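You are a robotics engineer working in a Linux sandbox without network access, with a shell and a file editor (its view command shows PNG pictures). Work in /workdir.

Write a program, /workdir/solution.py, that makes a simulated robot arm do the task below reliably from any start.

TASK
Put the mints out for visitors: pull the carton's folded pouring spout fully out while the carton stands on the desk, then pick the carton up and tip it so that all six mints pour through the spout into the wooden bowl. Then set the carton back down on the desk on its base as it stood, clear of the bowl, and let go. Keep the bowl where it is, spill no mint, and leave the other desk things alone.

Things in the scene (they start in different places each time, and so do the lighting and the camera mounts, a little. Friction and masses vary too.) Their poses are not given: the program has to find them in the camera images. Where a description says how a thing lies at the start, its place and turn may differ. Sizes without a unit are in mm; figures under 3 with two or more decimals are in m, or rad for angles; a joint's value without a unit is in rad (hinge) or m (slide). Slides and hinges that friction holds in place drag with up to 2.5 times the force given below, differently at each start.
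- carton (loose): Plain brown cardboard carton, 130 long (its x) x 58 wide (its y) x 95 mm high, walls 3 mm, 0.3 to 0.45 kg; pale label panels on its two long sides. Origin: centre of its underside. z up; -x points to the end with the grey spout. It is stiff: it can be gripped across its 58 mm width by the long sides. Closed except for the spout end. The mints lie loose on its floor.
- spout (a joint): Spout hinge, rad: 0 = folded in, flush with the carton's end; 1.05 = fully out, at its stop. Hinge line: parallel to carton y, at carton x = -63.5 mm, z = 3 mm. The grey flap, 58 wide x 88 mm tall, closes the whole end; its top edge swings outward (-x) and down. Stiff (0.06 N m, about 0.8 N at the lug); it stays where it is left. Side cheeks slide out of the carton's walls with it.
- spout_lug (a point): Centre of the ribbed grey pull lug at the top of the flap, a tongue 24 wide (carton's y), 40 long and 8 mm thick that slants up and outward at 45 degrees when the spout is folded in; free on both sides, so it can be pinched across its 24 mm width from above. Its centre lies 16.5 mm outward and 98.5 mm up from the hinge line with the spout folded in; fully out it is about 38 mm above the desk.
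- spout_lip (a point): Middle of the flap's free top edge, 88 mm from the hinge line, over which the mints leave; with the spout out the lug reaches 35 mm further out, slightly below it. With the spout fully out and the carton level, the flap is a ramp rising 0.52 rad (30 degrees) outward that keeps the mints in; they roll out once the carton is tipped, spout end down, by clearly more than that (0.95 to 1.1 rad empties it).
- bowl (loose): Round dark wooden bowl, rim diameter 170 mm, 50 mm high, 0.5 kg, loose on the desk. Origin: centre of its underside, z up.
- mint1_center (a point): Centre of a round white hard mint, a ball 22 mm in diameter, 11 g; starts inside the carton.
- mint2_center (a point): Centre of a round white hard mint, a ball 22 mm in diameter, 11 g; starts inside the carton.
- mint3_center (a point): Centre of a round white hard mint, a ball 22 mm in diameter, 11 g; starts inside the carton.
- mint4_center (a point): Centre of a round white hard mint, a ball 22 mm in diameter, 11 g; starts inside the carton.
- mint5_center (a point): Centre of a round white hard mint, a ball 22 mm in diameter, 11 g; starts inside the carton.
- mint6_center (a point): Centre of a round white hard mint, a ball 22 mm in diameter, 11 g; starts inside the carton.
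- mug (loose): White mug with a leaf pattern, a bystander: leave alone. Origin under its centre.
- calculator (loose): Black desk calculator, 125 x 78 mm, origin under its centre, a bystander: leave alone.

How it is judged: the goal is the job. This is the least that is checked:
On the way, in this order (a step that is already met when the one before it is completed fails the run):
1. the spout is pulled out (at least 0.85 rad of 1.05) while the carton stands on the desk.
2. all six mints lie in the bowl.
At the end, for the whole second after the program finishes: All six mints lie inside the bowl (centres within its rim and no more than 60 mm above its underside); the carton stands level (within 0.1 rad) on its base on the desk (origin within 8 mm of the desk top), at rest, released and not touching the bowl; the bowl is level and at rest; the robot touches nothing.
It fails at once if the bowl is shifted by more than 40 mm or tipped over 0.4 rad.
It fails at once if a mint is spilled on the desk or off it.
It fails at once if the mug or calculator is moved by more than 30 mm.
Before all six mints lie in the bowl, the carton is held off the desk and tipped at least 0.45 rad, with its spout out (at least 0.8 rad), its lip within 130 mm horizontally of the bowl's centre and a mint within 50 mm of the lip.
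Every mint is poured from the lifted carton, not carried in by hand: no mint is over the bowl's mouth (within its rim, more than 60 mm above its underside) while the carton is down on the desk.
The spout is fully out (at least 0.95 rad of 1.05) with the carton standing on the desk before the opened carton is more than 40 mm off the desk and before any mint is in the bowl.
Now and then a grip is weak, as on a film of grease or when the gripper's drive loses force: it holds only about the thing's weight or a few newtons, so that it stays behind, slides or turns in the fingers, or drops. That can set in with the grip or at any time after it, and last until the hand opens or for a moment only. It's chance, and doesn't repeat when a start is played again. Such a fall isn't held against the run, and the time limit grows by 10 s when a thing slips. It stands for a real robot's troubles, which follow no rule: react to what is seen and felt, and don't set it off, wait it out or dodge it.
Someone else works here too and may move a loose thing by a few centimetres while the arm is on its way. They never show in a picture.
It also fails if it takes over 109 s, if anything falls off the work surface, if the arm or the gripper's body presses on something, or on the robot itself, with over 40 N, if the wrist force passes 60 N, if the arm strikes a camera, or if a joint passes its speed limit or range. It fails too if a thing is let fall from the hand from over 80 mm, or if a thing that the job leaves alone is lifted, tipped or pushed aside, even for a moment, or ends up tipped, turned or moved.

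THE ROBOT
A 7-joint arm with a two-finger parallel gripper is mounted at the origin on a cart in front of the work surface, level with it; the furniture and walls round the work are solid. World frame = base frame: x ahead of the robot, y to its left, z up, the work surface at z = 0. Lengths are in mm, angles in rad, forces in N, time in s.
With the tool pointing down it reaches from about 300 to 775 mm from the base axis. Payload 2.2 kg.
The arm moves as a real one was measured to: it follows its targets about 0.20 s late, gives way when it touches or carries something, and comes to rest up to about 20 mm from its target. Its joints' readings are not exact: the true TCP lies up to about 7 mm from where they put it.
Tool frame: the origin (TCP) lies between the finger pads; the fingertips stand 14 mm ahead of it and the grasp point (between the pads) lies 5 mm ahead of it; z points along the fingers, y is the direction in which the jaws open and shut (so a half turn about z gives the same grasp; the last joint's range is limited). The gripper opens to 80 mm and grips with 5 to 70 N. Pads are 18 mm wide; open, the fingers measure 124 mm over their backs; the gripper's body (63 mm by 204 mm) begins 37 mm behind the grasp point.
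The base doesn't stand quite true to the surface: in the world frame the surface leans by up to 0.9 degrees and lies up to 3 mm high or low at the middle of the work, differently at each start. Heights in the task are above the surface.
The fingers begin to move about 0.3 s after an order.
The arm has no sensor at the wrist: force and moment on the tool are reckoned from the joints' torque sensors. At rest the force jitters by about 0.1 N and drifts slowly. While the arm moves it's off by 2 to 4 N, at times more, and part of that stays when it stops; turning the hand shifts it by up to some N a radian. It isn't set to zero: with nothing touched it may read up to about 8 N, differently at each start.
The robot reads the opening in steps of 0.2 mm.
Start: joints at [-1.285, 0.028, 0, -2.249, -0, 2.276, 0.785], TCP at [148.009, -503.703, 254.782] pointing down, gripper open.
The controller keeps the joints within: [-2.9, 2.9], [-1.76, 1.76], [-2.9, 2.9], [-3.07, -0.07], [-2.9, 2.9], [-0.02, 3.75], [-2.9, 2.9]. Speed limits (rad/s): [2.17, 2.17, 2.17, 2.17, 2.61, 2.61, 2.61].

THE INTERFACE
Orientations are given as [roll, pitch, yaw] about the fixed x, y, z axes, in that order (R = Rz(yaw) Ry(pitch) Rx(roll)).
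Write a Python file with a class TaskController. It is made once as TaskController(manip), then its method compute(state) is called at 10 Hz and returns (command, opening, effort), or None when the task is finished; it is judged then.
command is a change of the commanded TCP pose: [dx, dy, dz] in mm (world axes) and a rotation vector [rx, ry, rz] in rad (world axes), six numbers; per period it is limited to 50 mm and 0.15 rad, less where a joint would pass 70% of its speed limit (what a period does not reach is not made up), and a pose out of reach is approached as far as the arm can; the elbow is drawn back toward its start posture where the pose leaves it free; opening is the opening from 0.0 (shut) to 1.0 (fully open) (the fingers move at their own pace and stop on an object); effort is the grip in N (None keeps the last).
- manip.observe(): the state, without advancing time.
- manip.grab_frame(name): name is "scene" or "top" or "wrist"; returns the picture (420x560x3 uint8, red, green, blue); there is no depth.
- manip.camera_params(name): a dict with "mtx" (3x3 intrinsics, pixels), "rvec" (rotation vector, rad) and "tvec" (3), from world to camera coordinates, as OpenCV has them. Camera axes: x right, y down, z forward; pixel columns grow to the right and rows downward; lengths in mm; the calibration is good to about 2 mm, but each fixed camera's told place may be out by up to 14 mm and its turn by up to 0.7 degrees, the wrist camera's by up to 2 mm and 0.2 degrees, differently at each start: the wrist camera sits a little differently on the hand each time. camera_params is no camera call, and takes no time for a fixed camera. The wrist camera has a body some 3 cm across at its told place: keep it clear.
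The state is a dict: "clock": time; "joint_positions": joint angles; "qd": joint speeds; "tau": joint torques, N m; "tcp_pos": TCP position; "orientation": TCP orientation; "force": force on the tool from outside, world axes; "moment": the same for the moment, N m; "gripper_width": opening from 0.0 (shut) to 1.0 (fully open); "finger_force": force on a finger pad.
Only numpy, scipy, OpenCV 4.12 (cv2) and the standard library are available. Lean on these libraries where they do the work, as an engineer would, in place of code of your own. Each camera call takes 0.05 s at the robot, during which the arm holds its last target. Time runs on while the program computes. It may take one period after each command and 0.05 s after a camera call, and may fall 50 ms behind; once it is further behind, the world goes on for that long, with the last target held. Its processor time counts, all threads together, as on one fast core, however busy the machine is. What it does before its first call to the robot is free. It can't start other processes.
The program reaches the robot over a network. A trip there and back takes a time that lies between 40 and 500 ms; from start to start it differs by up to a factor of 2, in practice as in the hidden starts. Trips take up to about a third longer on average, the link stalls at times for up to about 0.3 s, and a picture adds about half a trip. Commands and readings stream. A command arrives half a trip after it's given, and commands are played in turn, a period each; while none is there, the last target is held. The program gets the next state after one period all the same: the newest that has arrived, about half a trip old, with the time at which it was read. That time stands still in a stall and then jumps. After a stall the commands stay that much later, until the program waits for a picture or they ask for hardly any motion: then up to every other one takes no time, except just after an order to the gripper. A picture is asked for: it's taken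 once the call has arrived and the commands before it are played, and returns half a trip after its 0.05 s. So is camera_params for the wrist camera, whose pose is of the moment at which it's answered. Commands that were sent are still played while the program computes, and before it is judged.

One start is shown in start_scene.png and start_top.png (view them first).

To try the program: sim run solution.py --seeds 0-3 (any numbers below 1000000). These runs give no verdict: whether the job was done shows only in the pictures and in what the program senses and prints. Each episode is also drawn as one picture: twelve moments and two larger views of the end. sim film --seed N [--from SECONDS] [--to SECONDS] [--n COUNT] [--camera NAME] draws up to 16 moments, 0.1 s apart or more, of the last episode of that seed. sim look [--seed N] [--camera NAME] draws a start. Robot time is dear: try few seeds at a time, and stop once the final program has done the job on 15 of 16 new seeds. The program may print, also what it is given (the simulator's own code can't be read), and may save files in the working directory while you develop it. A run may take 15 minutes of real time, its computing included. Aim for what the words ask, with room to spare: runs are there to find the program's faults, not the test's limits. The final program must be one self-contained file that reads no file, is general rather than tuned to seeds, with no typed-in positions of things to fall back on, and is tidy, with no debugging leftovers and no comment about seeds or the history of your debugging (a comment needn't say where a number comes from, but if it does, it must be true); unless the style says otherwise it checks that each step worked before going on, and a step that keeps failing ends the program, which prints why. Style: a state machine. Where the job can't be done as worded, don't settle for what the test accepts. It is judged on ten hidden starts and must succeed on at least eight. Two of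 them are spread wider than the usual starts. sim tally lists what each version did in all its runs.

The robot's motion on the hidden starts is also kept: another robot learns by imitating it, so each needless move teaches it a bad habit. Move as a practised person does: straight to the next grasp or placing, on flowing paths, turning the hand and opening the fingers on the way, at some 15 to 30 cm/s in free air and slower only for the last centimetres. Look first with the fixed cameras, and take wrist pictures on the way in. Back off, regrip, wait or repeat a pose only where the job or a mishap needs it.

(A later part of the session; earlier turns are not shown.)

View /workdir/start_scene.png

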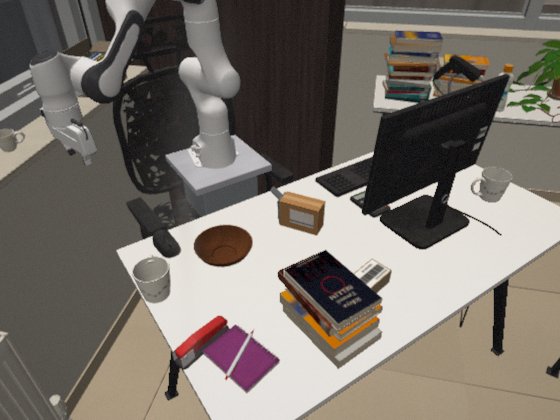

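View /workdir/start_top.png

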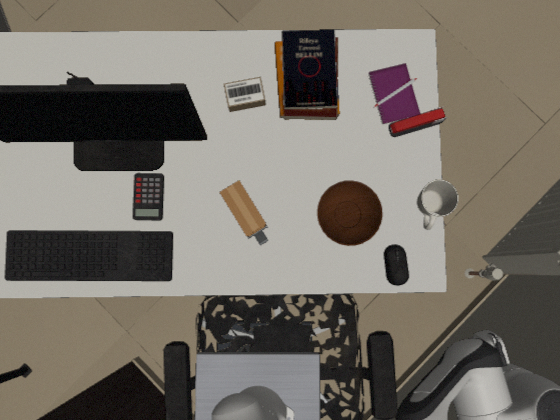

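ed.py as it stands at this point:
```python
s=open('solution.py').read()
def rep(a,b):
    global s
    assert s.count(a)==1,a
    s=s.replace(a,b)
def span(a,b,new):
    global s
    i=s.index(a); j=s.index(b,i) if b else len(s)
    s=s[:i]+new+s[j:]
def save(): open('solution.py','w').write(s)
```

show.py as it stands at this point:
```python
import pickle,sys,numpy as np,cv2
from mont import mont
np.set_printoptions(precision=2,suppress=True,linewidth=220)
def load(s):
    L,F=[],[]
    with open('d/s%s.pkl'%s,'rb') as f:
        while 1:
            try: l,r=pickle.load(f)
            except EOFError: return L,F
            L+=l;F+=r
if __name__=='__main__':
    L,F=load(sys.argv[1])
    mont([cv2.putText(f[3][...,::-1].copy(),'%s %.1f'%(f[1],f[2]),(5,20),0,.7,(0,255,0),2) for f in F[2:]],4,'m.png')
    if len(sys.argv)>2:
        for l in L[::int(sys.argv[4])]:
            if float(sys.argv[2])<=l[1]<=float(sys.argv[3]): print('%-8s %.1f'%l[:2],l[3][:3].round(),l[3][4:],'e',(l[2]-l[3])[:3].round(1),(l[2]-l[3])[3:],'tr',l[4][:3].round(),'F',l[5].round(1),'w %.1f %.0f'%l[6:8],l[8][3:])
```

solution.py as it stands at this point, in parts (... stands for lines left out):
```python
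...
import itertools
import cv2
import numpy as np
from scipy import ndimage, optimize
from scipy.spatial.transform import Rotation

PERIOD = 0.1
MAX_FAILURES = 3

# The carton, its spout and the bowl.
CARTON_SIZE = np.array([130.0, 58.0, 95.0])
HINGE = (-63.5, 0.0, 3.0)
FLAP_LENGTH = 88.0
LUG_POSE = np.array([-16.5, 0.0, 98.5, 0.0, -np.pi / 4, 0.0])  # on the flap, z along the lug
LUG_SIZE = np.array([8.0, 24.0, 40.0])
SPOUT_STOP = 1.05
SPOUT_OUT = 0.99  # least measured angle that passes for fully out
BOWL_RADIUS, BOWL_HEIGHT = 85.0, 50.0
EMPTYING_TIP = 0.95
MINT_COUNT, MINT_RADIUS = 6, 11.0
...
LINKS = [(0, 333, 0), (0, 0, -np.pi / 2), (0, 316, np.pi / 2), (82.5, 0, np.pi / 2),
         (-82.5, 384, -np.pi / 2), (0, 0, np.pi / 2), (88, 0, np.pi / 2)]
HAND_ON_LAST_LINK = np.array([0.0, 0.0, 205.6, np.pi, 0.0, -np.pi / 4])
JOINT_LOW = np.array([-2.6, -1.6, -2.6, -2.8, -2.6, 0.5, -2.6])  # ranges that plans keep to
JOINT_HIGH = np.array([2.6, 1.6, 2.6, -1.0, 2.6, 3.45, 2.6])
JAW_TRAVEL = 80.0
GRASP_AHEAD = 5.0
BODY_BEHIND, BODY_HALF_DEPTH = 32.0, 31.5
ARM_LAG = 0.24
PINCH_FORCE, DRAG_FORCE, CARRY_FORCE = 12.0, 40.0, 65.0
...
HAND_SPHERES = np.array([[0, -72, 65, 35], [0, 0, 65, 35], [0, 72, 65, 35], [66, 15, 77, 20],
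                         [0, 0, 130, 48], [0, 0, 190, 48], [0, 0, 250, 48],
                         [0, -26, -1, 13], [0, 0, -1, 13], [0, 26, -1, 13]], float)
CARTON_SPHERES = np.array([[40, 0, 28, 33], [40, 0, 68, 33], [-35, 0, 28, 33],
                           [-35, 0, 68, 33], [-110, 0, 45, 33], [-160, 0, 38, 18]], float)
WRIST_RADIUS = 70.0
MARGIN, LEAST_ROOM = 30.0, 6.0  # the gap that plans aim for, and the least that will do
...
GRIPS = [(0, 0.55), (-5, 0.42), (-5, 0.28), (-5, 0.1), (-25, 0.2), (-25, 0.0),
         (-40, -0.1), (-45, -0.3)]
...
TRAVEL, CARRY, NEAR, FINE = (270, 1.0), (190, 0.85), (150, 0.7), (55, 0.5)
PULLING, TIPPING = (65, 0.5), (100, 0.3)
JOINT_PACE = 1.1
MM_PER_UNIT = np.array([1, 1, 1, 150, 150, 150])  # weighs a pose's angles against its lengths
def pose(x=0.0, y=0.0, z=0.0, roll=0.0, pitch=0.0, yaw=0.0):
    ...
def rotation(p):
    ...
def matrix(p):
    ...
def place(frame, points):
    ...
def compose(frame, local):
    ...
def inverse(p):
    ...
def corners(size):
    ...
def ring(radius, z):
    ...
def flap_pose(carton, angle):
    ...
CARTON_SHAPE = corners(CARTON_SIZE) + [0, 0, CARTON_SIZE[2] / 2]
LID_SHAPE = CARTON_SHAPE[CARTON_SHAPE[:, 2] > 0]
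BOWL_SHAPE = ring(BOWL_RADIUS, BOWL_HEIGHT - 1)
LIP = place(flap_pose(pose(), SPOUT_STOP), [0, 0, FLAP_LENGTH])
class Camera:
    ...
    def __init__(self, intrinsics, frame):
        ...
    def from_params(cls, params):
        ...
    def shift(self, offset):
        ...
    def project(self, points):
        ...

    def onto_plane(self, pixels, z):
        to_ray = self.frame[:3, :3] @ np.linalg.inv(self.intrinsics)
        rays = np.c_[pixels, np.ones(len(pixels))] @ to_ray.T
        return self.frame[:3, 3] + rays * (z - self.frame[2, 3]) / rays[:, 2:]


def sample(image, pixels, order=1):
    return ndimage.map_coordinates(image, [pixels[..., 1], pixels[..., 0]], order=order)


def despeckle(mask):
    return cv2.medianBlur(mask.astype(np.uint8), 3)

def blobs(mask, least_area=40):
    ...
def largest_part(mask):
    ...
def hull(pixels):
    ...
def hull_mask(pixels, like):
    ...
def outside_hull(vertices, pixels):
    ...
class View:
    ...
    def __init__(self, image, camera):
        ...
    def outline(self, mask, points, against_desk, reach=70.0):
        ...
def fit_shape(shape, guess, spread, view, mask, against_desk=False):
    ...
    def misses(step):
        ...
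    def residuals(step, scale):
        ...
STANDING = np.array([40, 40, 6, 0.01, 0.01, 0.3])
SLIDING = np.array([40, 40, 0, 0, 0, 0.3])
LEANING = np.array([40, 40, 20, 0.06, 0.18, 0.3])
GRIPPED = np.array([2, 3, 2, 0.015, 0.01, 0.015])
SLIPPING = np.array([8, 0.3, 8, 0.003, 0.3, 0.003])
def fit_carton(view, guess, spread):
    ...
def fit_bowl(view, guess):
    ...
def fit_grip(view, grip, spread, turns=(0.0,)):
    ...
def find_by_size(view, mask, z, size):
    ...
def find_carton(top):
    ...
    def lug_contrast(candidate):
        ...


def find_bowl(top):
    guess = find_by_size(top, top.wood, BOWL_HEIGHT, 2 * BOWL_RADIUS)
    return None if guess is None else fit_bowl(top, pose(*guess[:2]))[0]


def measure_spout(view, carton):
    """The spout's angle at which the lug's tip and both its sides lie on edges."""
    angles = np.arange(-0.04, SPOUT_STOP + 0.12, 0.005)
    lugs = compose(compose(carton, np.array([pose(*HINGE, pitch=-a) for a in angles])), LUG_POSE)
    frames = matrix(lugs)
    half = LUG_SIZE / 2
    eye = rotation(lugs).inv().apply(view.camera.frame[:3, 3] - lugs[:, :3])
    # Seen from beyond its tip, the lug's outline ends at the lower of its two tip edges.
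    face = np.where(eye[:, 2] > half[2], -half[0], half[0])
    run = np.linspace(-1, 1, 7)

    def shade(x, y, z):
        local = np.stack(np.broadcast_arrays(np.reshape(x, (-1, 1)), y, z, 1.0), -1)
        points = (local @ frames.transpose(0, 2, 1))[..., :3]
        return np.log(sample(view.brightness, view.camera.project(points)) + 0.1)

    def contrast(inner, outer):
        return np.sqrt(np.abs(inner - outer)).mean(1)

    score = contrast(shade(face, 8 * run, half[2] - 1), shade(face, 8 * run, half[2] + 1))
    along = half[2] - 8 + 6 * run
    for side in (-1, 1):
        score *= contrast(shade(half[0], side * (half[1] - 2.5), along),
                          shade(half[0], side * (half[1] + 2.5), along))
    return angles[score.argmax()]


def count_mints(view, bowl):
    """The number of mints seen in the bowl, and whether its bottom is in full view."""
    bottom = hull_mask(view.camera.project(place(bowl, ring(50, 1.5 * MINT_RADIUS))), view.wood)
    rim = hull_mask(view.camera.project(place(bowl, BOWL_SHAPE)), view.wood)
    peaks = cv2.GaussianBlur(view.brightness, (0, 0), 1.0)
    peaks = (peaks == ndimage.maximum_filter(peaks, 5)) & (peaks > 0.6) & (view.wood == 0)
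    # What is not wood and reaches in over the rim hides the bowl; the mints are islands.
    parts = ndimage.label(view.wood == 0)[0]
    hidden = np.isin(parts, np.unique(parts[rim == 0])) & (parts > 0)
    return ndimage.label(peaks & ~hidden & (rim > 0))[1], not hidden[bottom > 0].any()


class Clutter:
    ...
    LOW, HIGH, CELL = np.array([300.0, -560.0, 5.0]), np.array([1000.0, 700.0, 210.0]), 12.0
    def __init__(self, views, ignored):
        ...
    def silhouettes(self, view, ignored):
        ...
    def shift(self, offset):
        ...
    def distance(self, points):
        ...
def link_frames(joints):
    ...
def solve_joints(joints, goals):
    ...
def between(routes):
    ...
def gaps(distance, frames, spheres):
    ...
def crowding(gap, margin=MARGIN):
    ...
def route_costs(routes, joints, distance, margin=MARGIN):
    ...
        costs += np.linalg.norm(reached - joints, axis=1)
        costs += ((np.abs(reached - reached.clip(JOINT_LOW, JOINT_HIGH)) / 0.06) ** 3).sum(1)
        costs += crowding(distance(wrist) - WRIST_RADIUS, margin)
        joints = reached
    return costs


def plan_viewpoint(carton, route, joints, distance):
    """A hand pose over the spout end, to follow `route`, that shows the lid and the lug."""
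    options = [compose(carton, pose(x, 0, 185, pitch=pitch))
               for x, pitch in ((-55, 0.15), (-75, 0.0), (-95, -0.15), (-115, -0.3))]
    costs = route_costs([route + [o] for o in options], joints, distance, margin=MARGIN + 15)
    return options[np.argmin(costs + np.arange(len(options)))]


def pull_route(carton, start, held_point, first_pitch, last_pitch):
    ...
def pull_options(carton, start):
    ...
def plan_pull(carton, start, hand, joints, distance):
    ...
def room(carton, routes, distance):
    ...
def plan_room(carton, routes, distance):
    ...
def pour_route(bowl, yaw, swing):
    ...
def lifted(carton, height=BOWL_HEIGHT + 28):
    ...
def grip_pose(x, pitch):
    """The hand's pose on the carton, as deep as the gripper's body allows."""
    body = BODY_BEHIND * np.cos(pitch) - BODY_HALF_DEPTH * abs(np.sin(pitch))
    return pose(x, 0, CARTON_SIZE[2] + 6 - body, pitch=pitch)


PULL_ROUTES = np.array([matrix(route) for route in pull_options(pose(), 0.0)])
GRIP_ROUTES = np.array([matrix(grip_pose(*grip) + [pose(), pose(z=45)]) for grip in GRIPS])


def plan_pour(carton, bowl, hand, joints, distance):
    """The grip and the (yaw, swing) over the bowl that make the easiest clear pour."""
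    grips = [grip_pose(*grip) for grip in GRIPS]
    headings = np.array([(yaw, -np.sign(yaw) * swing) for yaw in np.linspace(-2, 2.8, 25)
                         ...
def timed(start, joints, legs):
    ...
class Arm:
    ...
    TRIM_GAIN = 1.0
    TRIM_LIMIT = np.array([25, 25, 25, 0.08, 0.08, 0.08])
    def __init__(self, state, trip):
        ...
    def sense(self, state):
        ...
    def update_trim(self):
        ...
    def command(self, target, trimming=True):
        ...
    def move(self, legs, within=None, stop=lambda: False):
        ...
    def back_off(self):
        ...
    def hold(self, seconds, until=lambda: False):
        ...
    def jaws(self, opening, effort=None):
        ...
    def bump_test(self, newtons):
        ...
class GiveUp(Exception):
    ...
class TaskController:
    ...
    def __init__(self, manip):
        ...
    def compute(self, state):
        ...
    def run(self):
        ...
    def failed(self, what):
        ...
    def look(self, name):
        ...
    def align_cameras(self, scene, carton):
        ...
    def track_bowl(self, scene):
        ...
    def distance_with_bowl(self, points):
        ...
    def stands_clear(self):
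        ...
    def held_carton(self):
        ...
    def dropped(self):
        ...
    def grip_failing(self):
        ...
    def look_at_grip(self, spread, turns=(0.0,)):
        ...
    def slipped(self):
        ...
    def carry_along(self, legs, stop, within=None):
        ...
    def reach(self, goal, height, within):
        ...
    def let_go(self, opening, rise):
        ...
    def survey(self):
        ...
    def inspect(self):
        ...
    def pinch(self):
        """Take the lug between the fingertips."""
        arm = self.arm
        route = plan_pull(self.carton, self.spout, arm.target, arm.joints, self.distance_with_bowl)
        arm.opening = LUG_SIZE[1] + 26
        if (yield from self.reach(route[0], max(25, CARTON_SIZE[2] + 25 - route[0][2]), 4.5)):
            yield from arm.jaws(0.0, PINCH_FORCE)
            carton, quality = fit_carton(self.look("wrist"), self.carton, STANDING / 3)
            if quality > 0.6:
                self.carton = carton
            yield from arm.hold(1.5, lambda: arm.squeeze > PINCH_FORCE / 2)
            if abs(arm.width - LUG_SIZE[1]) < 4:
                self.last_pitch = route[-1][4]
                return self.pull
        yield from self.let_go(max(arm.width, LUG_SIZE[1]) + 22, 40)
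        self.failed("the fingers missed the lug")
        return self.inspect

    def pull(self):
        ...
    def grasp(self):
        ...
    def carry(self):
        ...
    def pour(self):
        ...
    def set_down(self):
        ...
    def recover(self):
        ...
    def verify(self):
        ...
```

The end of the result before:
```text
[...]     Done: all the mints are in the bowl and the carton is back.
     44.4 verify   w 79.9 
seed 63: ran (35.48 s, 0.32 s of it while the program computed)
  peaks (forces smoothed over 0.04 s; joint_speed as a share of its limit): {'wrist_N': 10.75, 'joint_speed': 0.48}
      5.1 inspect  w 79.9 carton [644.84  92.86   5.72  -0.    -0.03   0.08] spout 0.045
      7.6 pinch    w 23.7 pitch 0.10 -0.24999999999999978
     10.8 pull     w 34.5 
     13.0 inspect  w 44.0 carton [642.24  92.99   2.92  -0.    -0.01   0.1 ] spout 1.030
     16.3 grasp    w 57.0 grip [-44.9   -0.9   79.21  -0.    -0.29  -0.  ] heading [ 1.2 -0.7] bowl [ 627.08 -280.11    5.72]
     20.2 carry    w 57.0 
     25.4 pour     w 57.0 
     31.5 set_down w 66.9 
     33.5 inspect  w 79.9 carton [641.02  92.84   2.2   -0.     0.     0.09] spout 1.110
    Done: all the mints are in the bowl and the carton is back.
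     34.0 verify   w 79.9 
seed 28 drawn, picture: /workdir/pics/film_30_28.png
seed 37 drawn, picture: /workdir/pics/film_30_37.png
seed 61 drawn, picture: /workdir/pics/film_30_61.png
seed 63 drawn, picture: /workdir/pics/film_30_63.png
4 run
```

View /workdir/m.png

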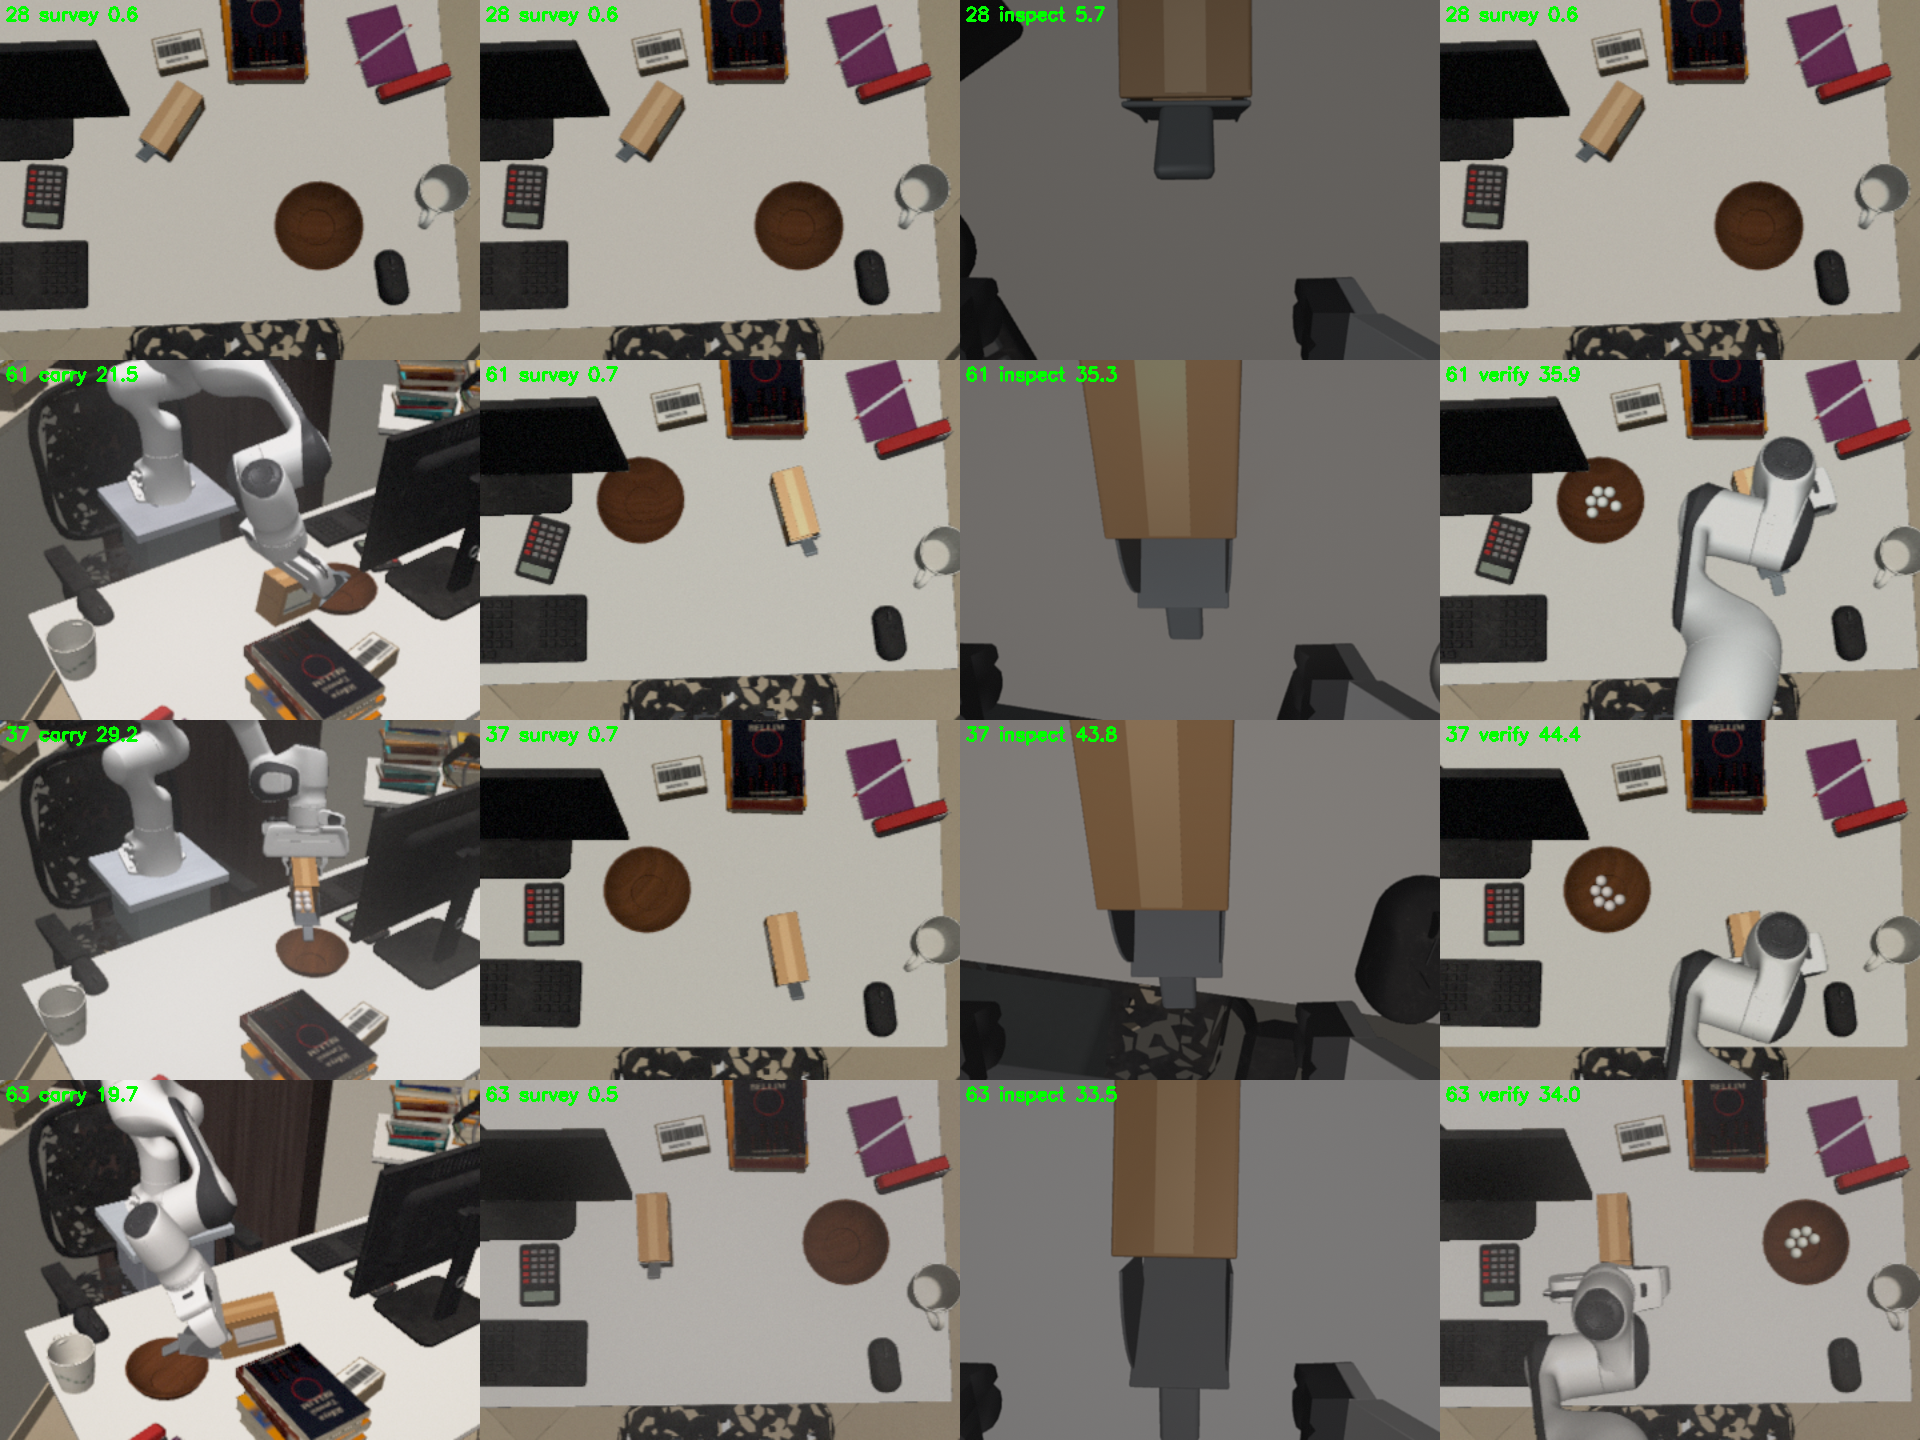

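```bash
cd /workdir; python3 - <<'E'
from ed import *
span("def measure_spout","def count_mints",'''def measure_spout(view, carton):
    """The spout's angle at which the lip and the lug's tip and sides all lie on edges."""
    angles = np.arange(-0.03, SPOUT_STOP + 0.1, 0.005)
    flaps = compose(carton, np.array([pose(*HINGE, pitch=-a) for a in angles]))
    lugs = compose(flaps, LUG_POSE)
    channels = [np.log(view.brightness + 0.15), 2 * view.warmth]
    run = np.linspace(-1, 1, 7)

    def contrast(frames, x, y, z, across):
        line = np.stack(np.broadcast_arrays(np.reshape(x, (-1, 1)), y, z), -1)
        sides = [view.camera.project((line + sign * np.array(across)) @ rotation(frames).inv().as_matrix()
                                     + frames[:, None, :3]) for sign in (-1, 1)]
        change = sum(np.abs(np.subtract(*sample(c, np.array(sides), mode="nearest"))) for c in channels)
        return np.sqrt(change.clip(0.02, 0.4)).mean(1)

    def outer_face(frames, length, thickness):
        """Seen from beyond its end, a plate's outline ends at its lower face."""
        eye = rotation(frames).inv().apply(view.camera.frame[:3, 3] - frames[:, :3])
        return np.where(eye[:, 2] > length, -thickness / 2, thickness / 2)

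    top, side, tip = LUG_SIZE / 2
    score = contrast(lugs, outer_face(lugs, tip, LUG_SIZE[0]), 8 * run, tip, (0, 0, 0.8)) ** 2
    lip_face = outer_face(flaps, FLAP_LENGTH, FLAP_THICKNESS)
    for sign in (-1, 1):
        score *= contrast(lugs, top, sign * side, tip - 10 + 8 * run, (0, 2.5, 0))
        score *= contrast(flaps, lip_face, sign * (side + 9) + 4 * run, FLAP_LENGTH, (-1.5, 0, 1.5))
    return angles[ndimage.gaussian_filter1d(score, 2).argmax()]


''')
rep("FLAP_LENGTH = 88.0","FLAP_LENGTH, FLAP_THICKNESS = 88.0, 3.0")
rep('''def sample(image, pixels, order=1):
    return ndimage.map_coordinates(image, [pixels[..., 1], pixels[..., 0]], order=order)''','''def sample(image, pixels, order=1, mode="constant"):
    return ndimage.map_coordinates(image, [pixels[..., 1], pixels[..., 0]], order=order, mode=mode)''')
rep("GRIP_ROUTES = np.array([matrix(grip_pose(*grip) + [pose(), pose(z=45)]) for grip in GRIPS])","GRIP_ROUTES = np.array([matrix(np.linspace(VIEWPOINTS[-1], grip_pose(*grip), 6)) for grip in GRIPS])")
span("    options = [compose(carton, pose(x, 0, 185","    costs = route_costs([route","    options = compose(carton, VIEWPOINTS)\n")
rep("def plan_viewpoint(",'''VIEWPOINTS = np.array([pose(-55, 0, 185, pitch=0.15), pose(-75, 0, 188),
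                       pose(-97, 0, 195, pitch=-0.15), pose(-122, 0, 205, pitch=-0.28)])


def plan_viewpoint(''')
rep("lambda: arm.squeeze > PINCH_FORCE / 2)","lambda: arm.squeeze > 3 or arm.width < LUG_SIZE[1] / 2)")
save()
E
cat > t6.py <<'E'
from solution import *
import sys,glob,re
from show import load
g=ndimage.gaussian_filter1d
def g2(s,k):
    global S
    S=g(s,k); return S
ndimage.gaussian_filter1d=g2
for s in sys.argv[1:] or sorted(int(re.findall(r'\d+',f)[0]) for f in glob.glob('d/s*.pkl')):
    L,F=load(s); o=str(s)
    for n,st,t,im,K,fr,hand,c,b,gr in F:
        if n=='wrist' and st=='inspect':
            v=View(im,Camera(K,fr)); p,q=fit_carton(v,c*[1,1,1,0,0,1],STANDING); a=measure_spout(v,p); i=S.argmax()
            o+=' | q%.2f %.3f x%.0f'%(q,a,S[i]/S[abs(np.arange(len(S))-i)>14].max())
    print(o)
E
python3 t6.py; python3 t4.py | grep ROOM
```

```text
0 | q1.00 0.120 x18 | q1.00 1.055 x21 | q1.00 1.050 x22 | q1.00 1.055 x19 | q1.00 1.055 x21
1 | q1.00 0.110 x17 | q1.00 0.845 x1 | q1.00 1.025 x1
2 | q1.00 0.055 x34 | q1.00 1.040 x1 | q1.00 0.935 x1
3 | q1.00 0.100 x17 | q1.00 1.055 x3 | q1.00 1.050 x3
14 | q1.00 0.045 x32 | q1.00 1.030 x8 | q1.00 1.035 x3
28 | q0.70 0.160 x30
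35 | q1.00 0.125 x17 | q1.00 0.120 x15 | q1.00 0.960 x3 | q1.00 0.940 x1
37 | q1.00 0.025 x74 | q1.00 1.030 x2 | q1.00 1.030 x2 | q1.00 1.035 x2
61 | q0.79 0.095 x17 | q0.80 1.045 x11 | q0.82 1.045 x11
63 | q0.90 0.045 x39 | q1.00 1.035 x15 | q1.00 1.070 x1
82 | q1.00 0.090 x16 | q1.00 0.090 x17 | q1.00 1.035 x10 | q1.00 1.040 x10
ROOM 9 -9 36 [25. 50.  0.  0.  0.  0.]
ROOM 28 -11 -33 [-75.   0.   0.   0.   0.   0.]
ROOM 35 -23 16 [ 0.  50.   0.   0.   0.  -0.5]
ROOM 43 35 -1 [-25.   0.   0.   0.   0.   0.]
ROOM 48 0 22 [-50. -25.   0.   0.   0.   0.]
ROOM 51 1 34 [25. 25.  0.  0.  0.  0.]
ROOM 78 13 -11 [ 0. 50.  0.  0.  0.  0.]
ROOM 82 -40 6 [50.  50.   0.   0.   0.  -0.5]
ROOM 88 -15 23 [-50.  50.   0.   0.   0.   0.]
ROOM 92 -17 -18 [25. 50.  0.  0.  0.  0.]
ROOM 93 34 1 [ 0. 25.  0.  0.  0.  0.]
```

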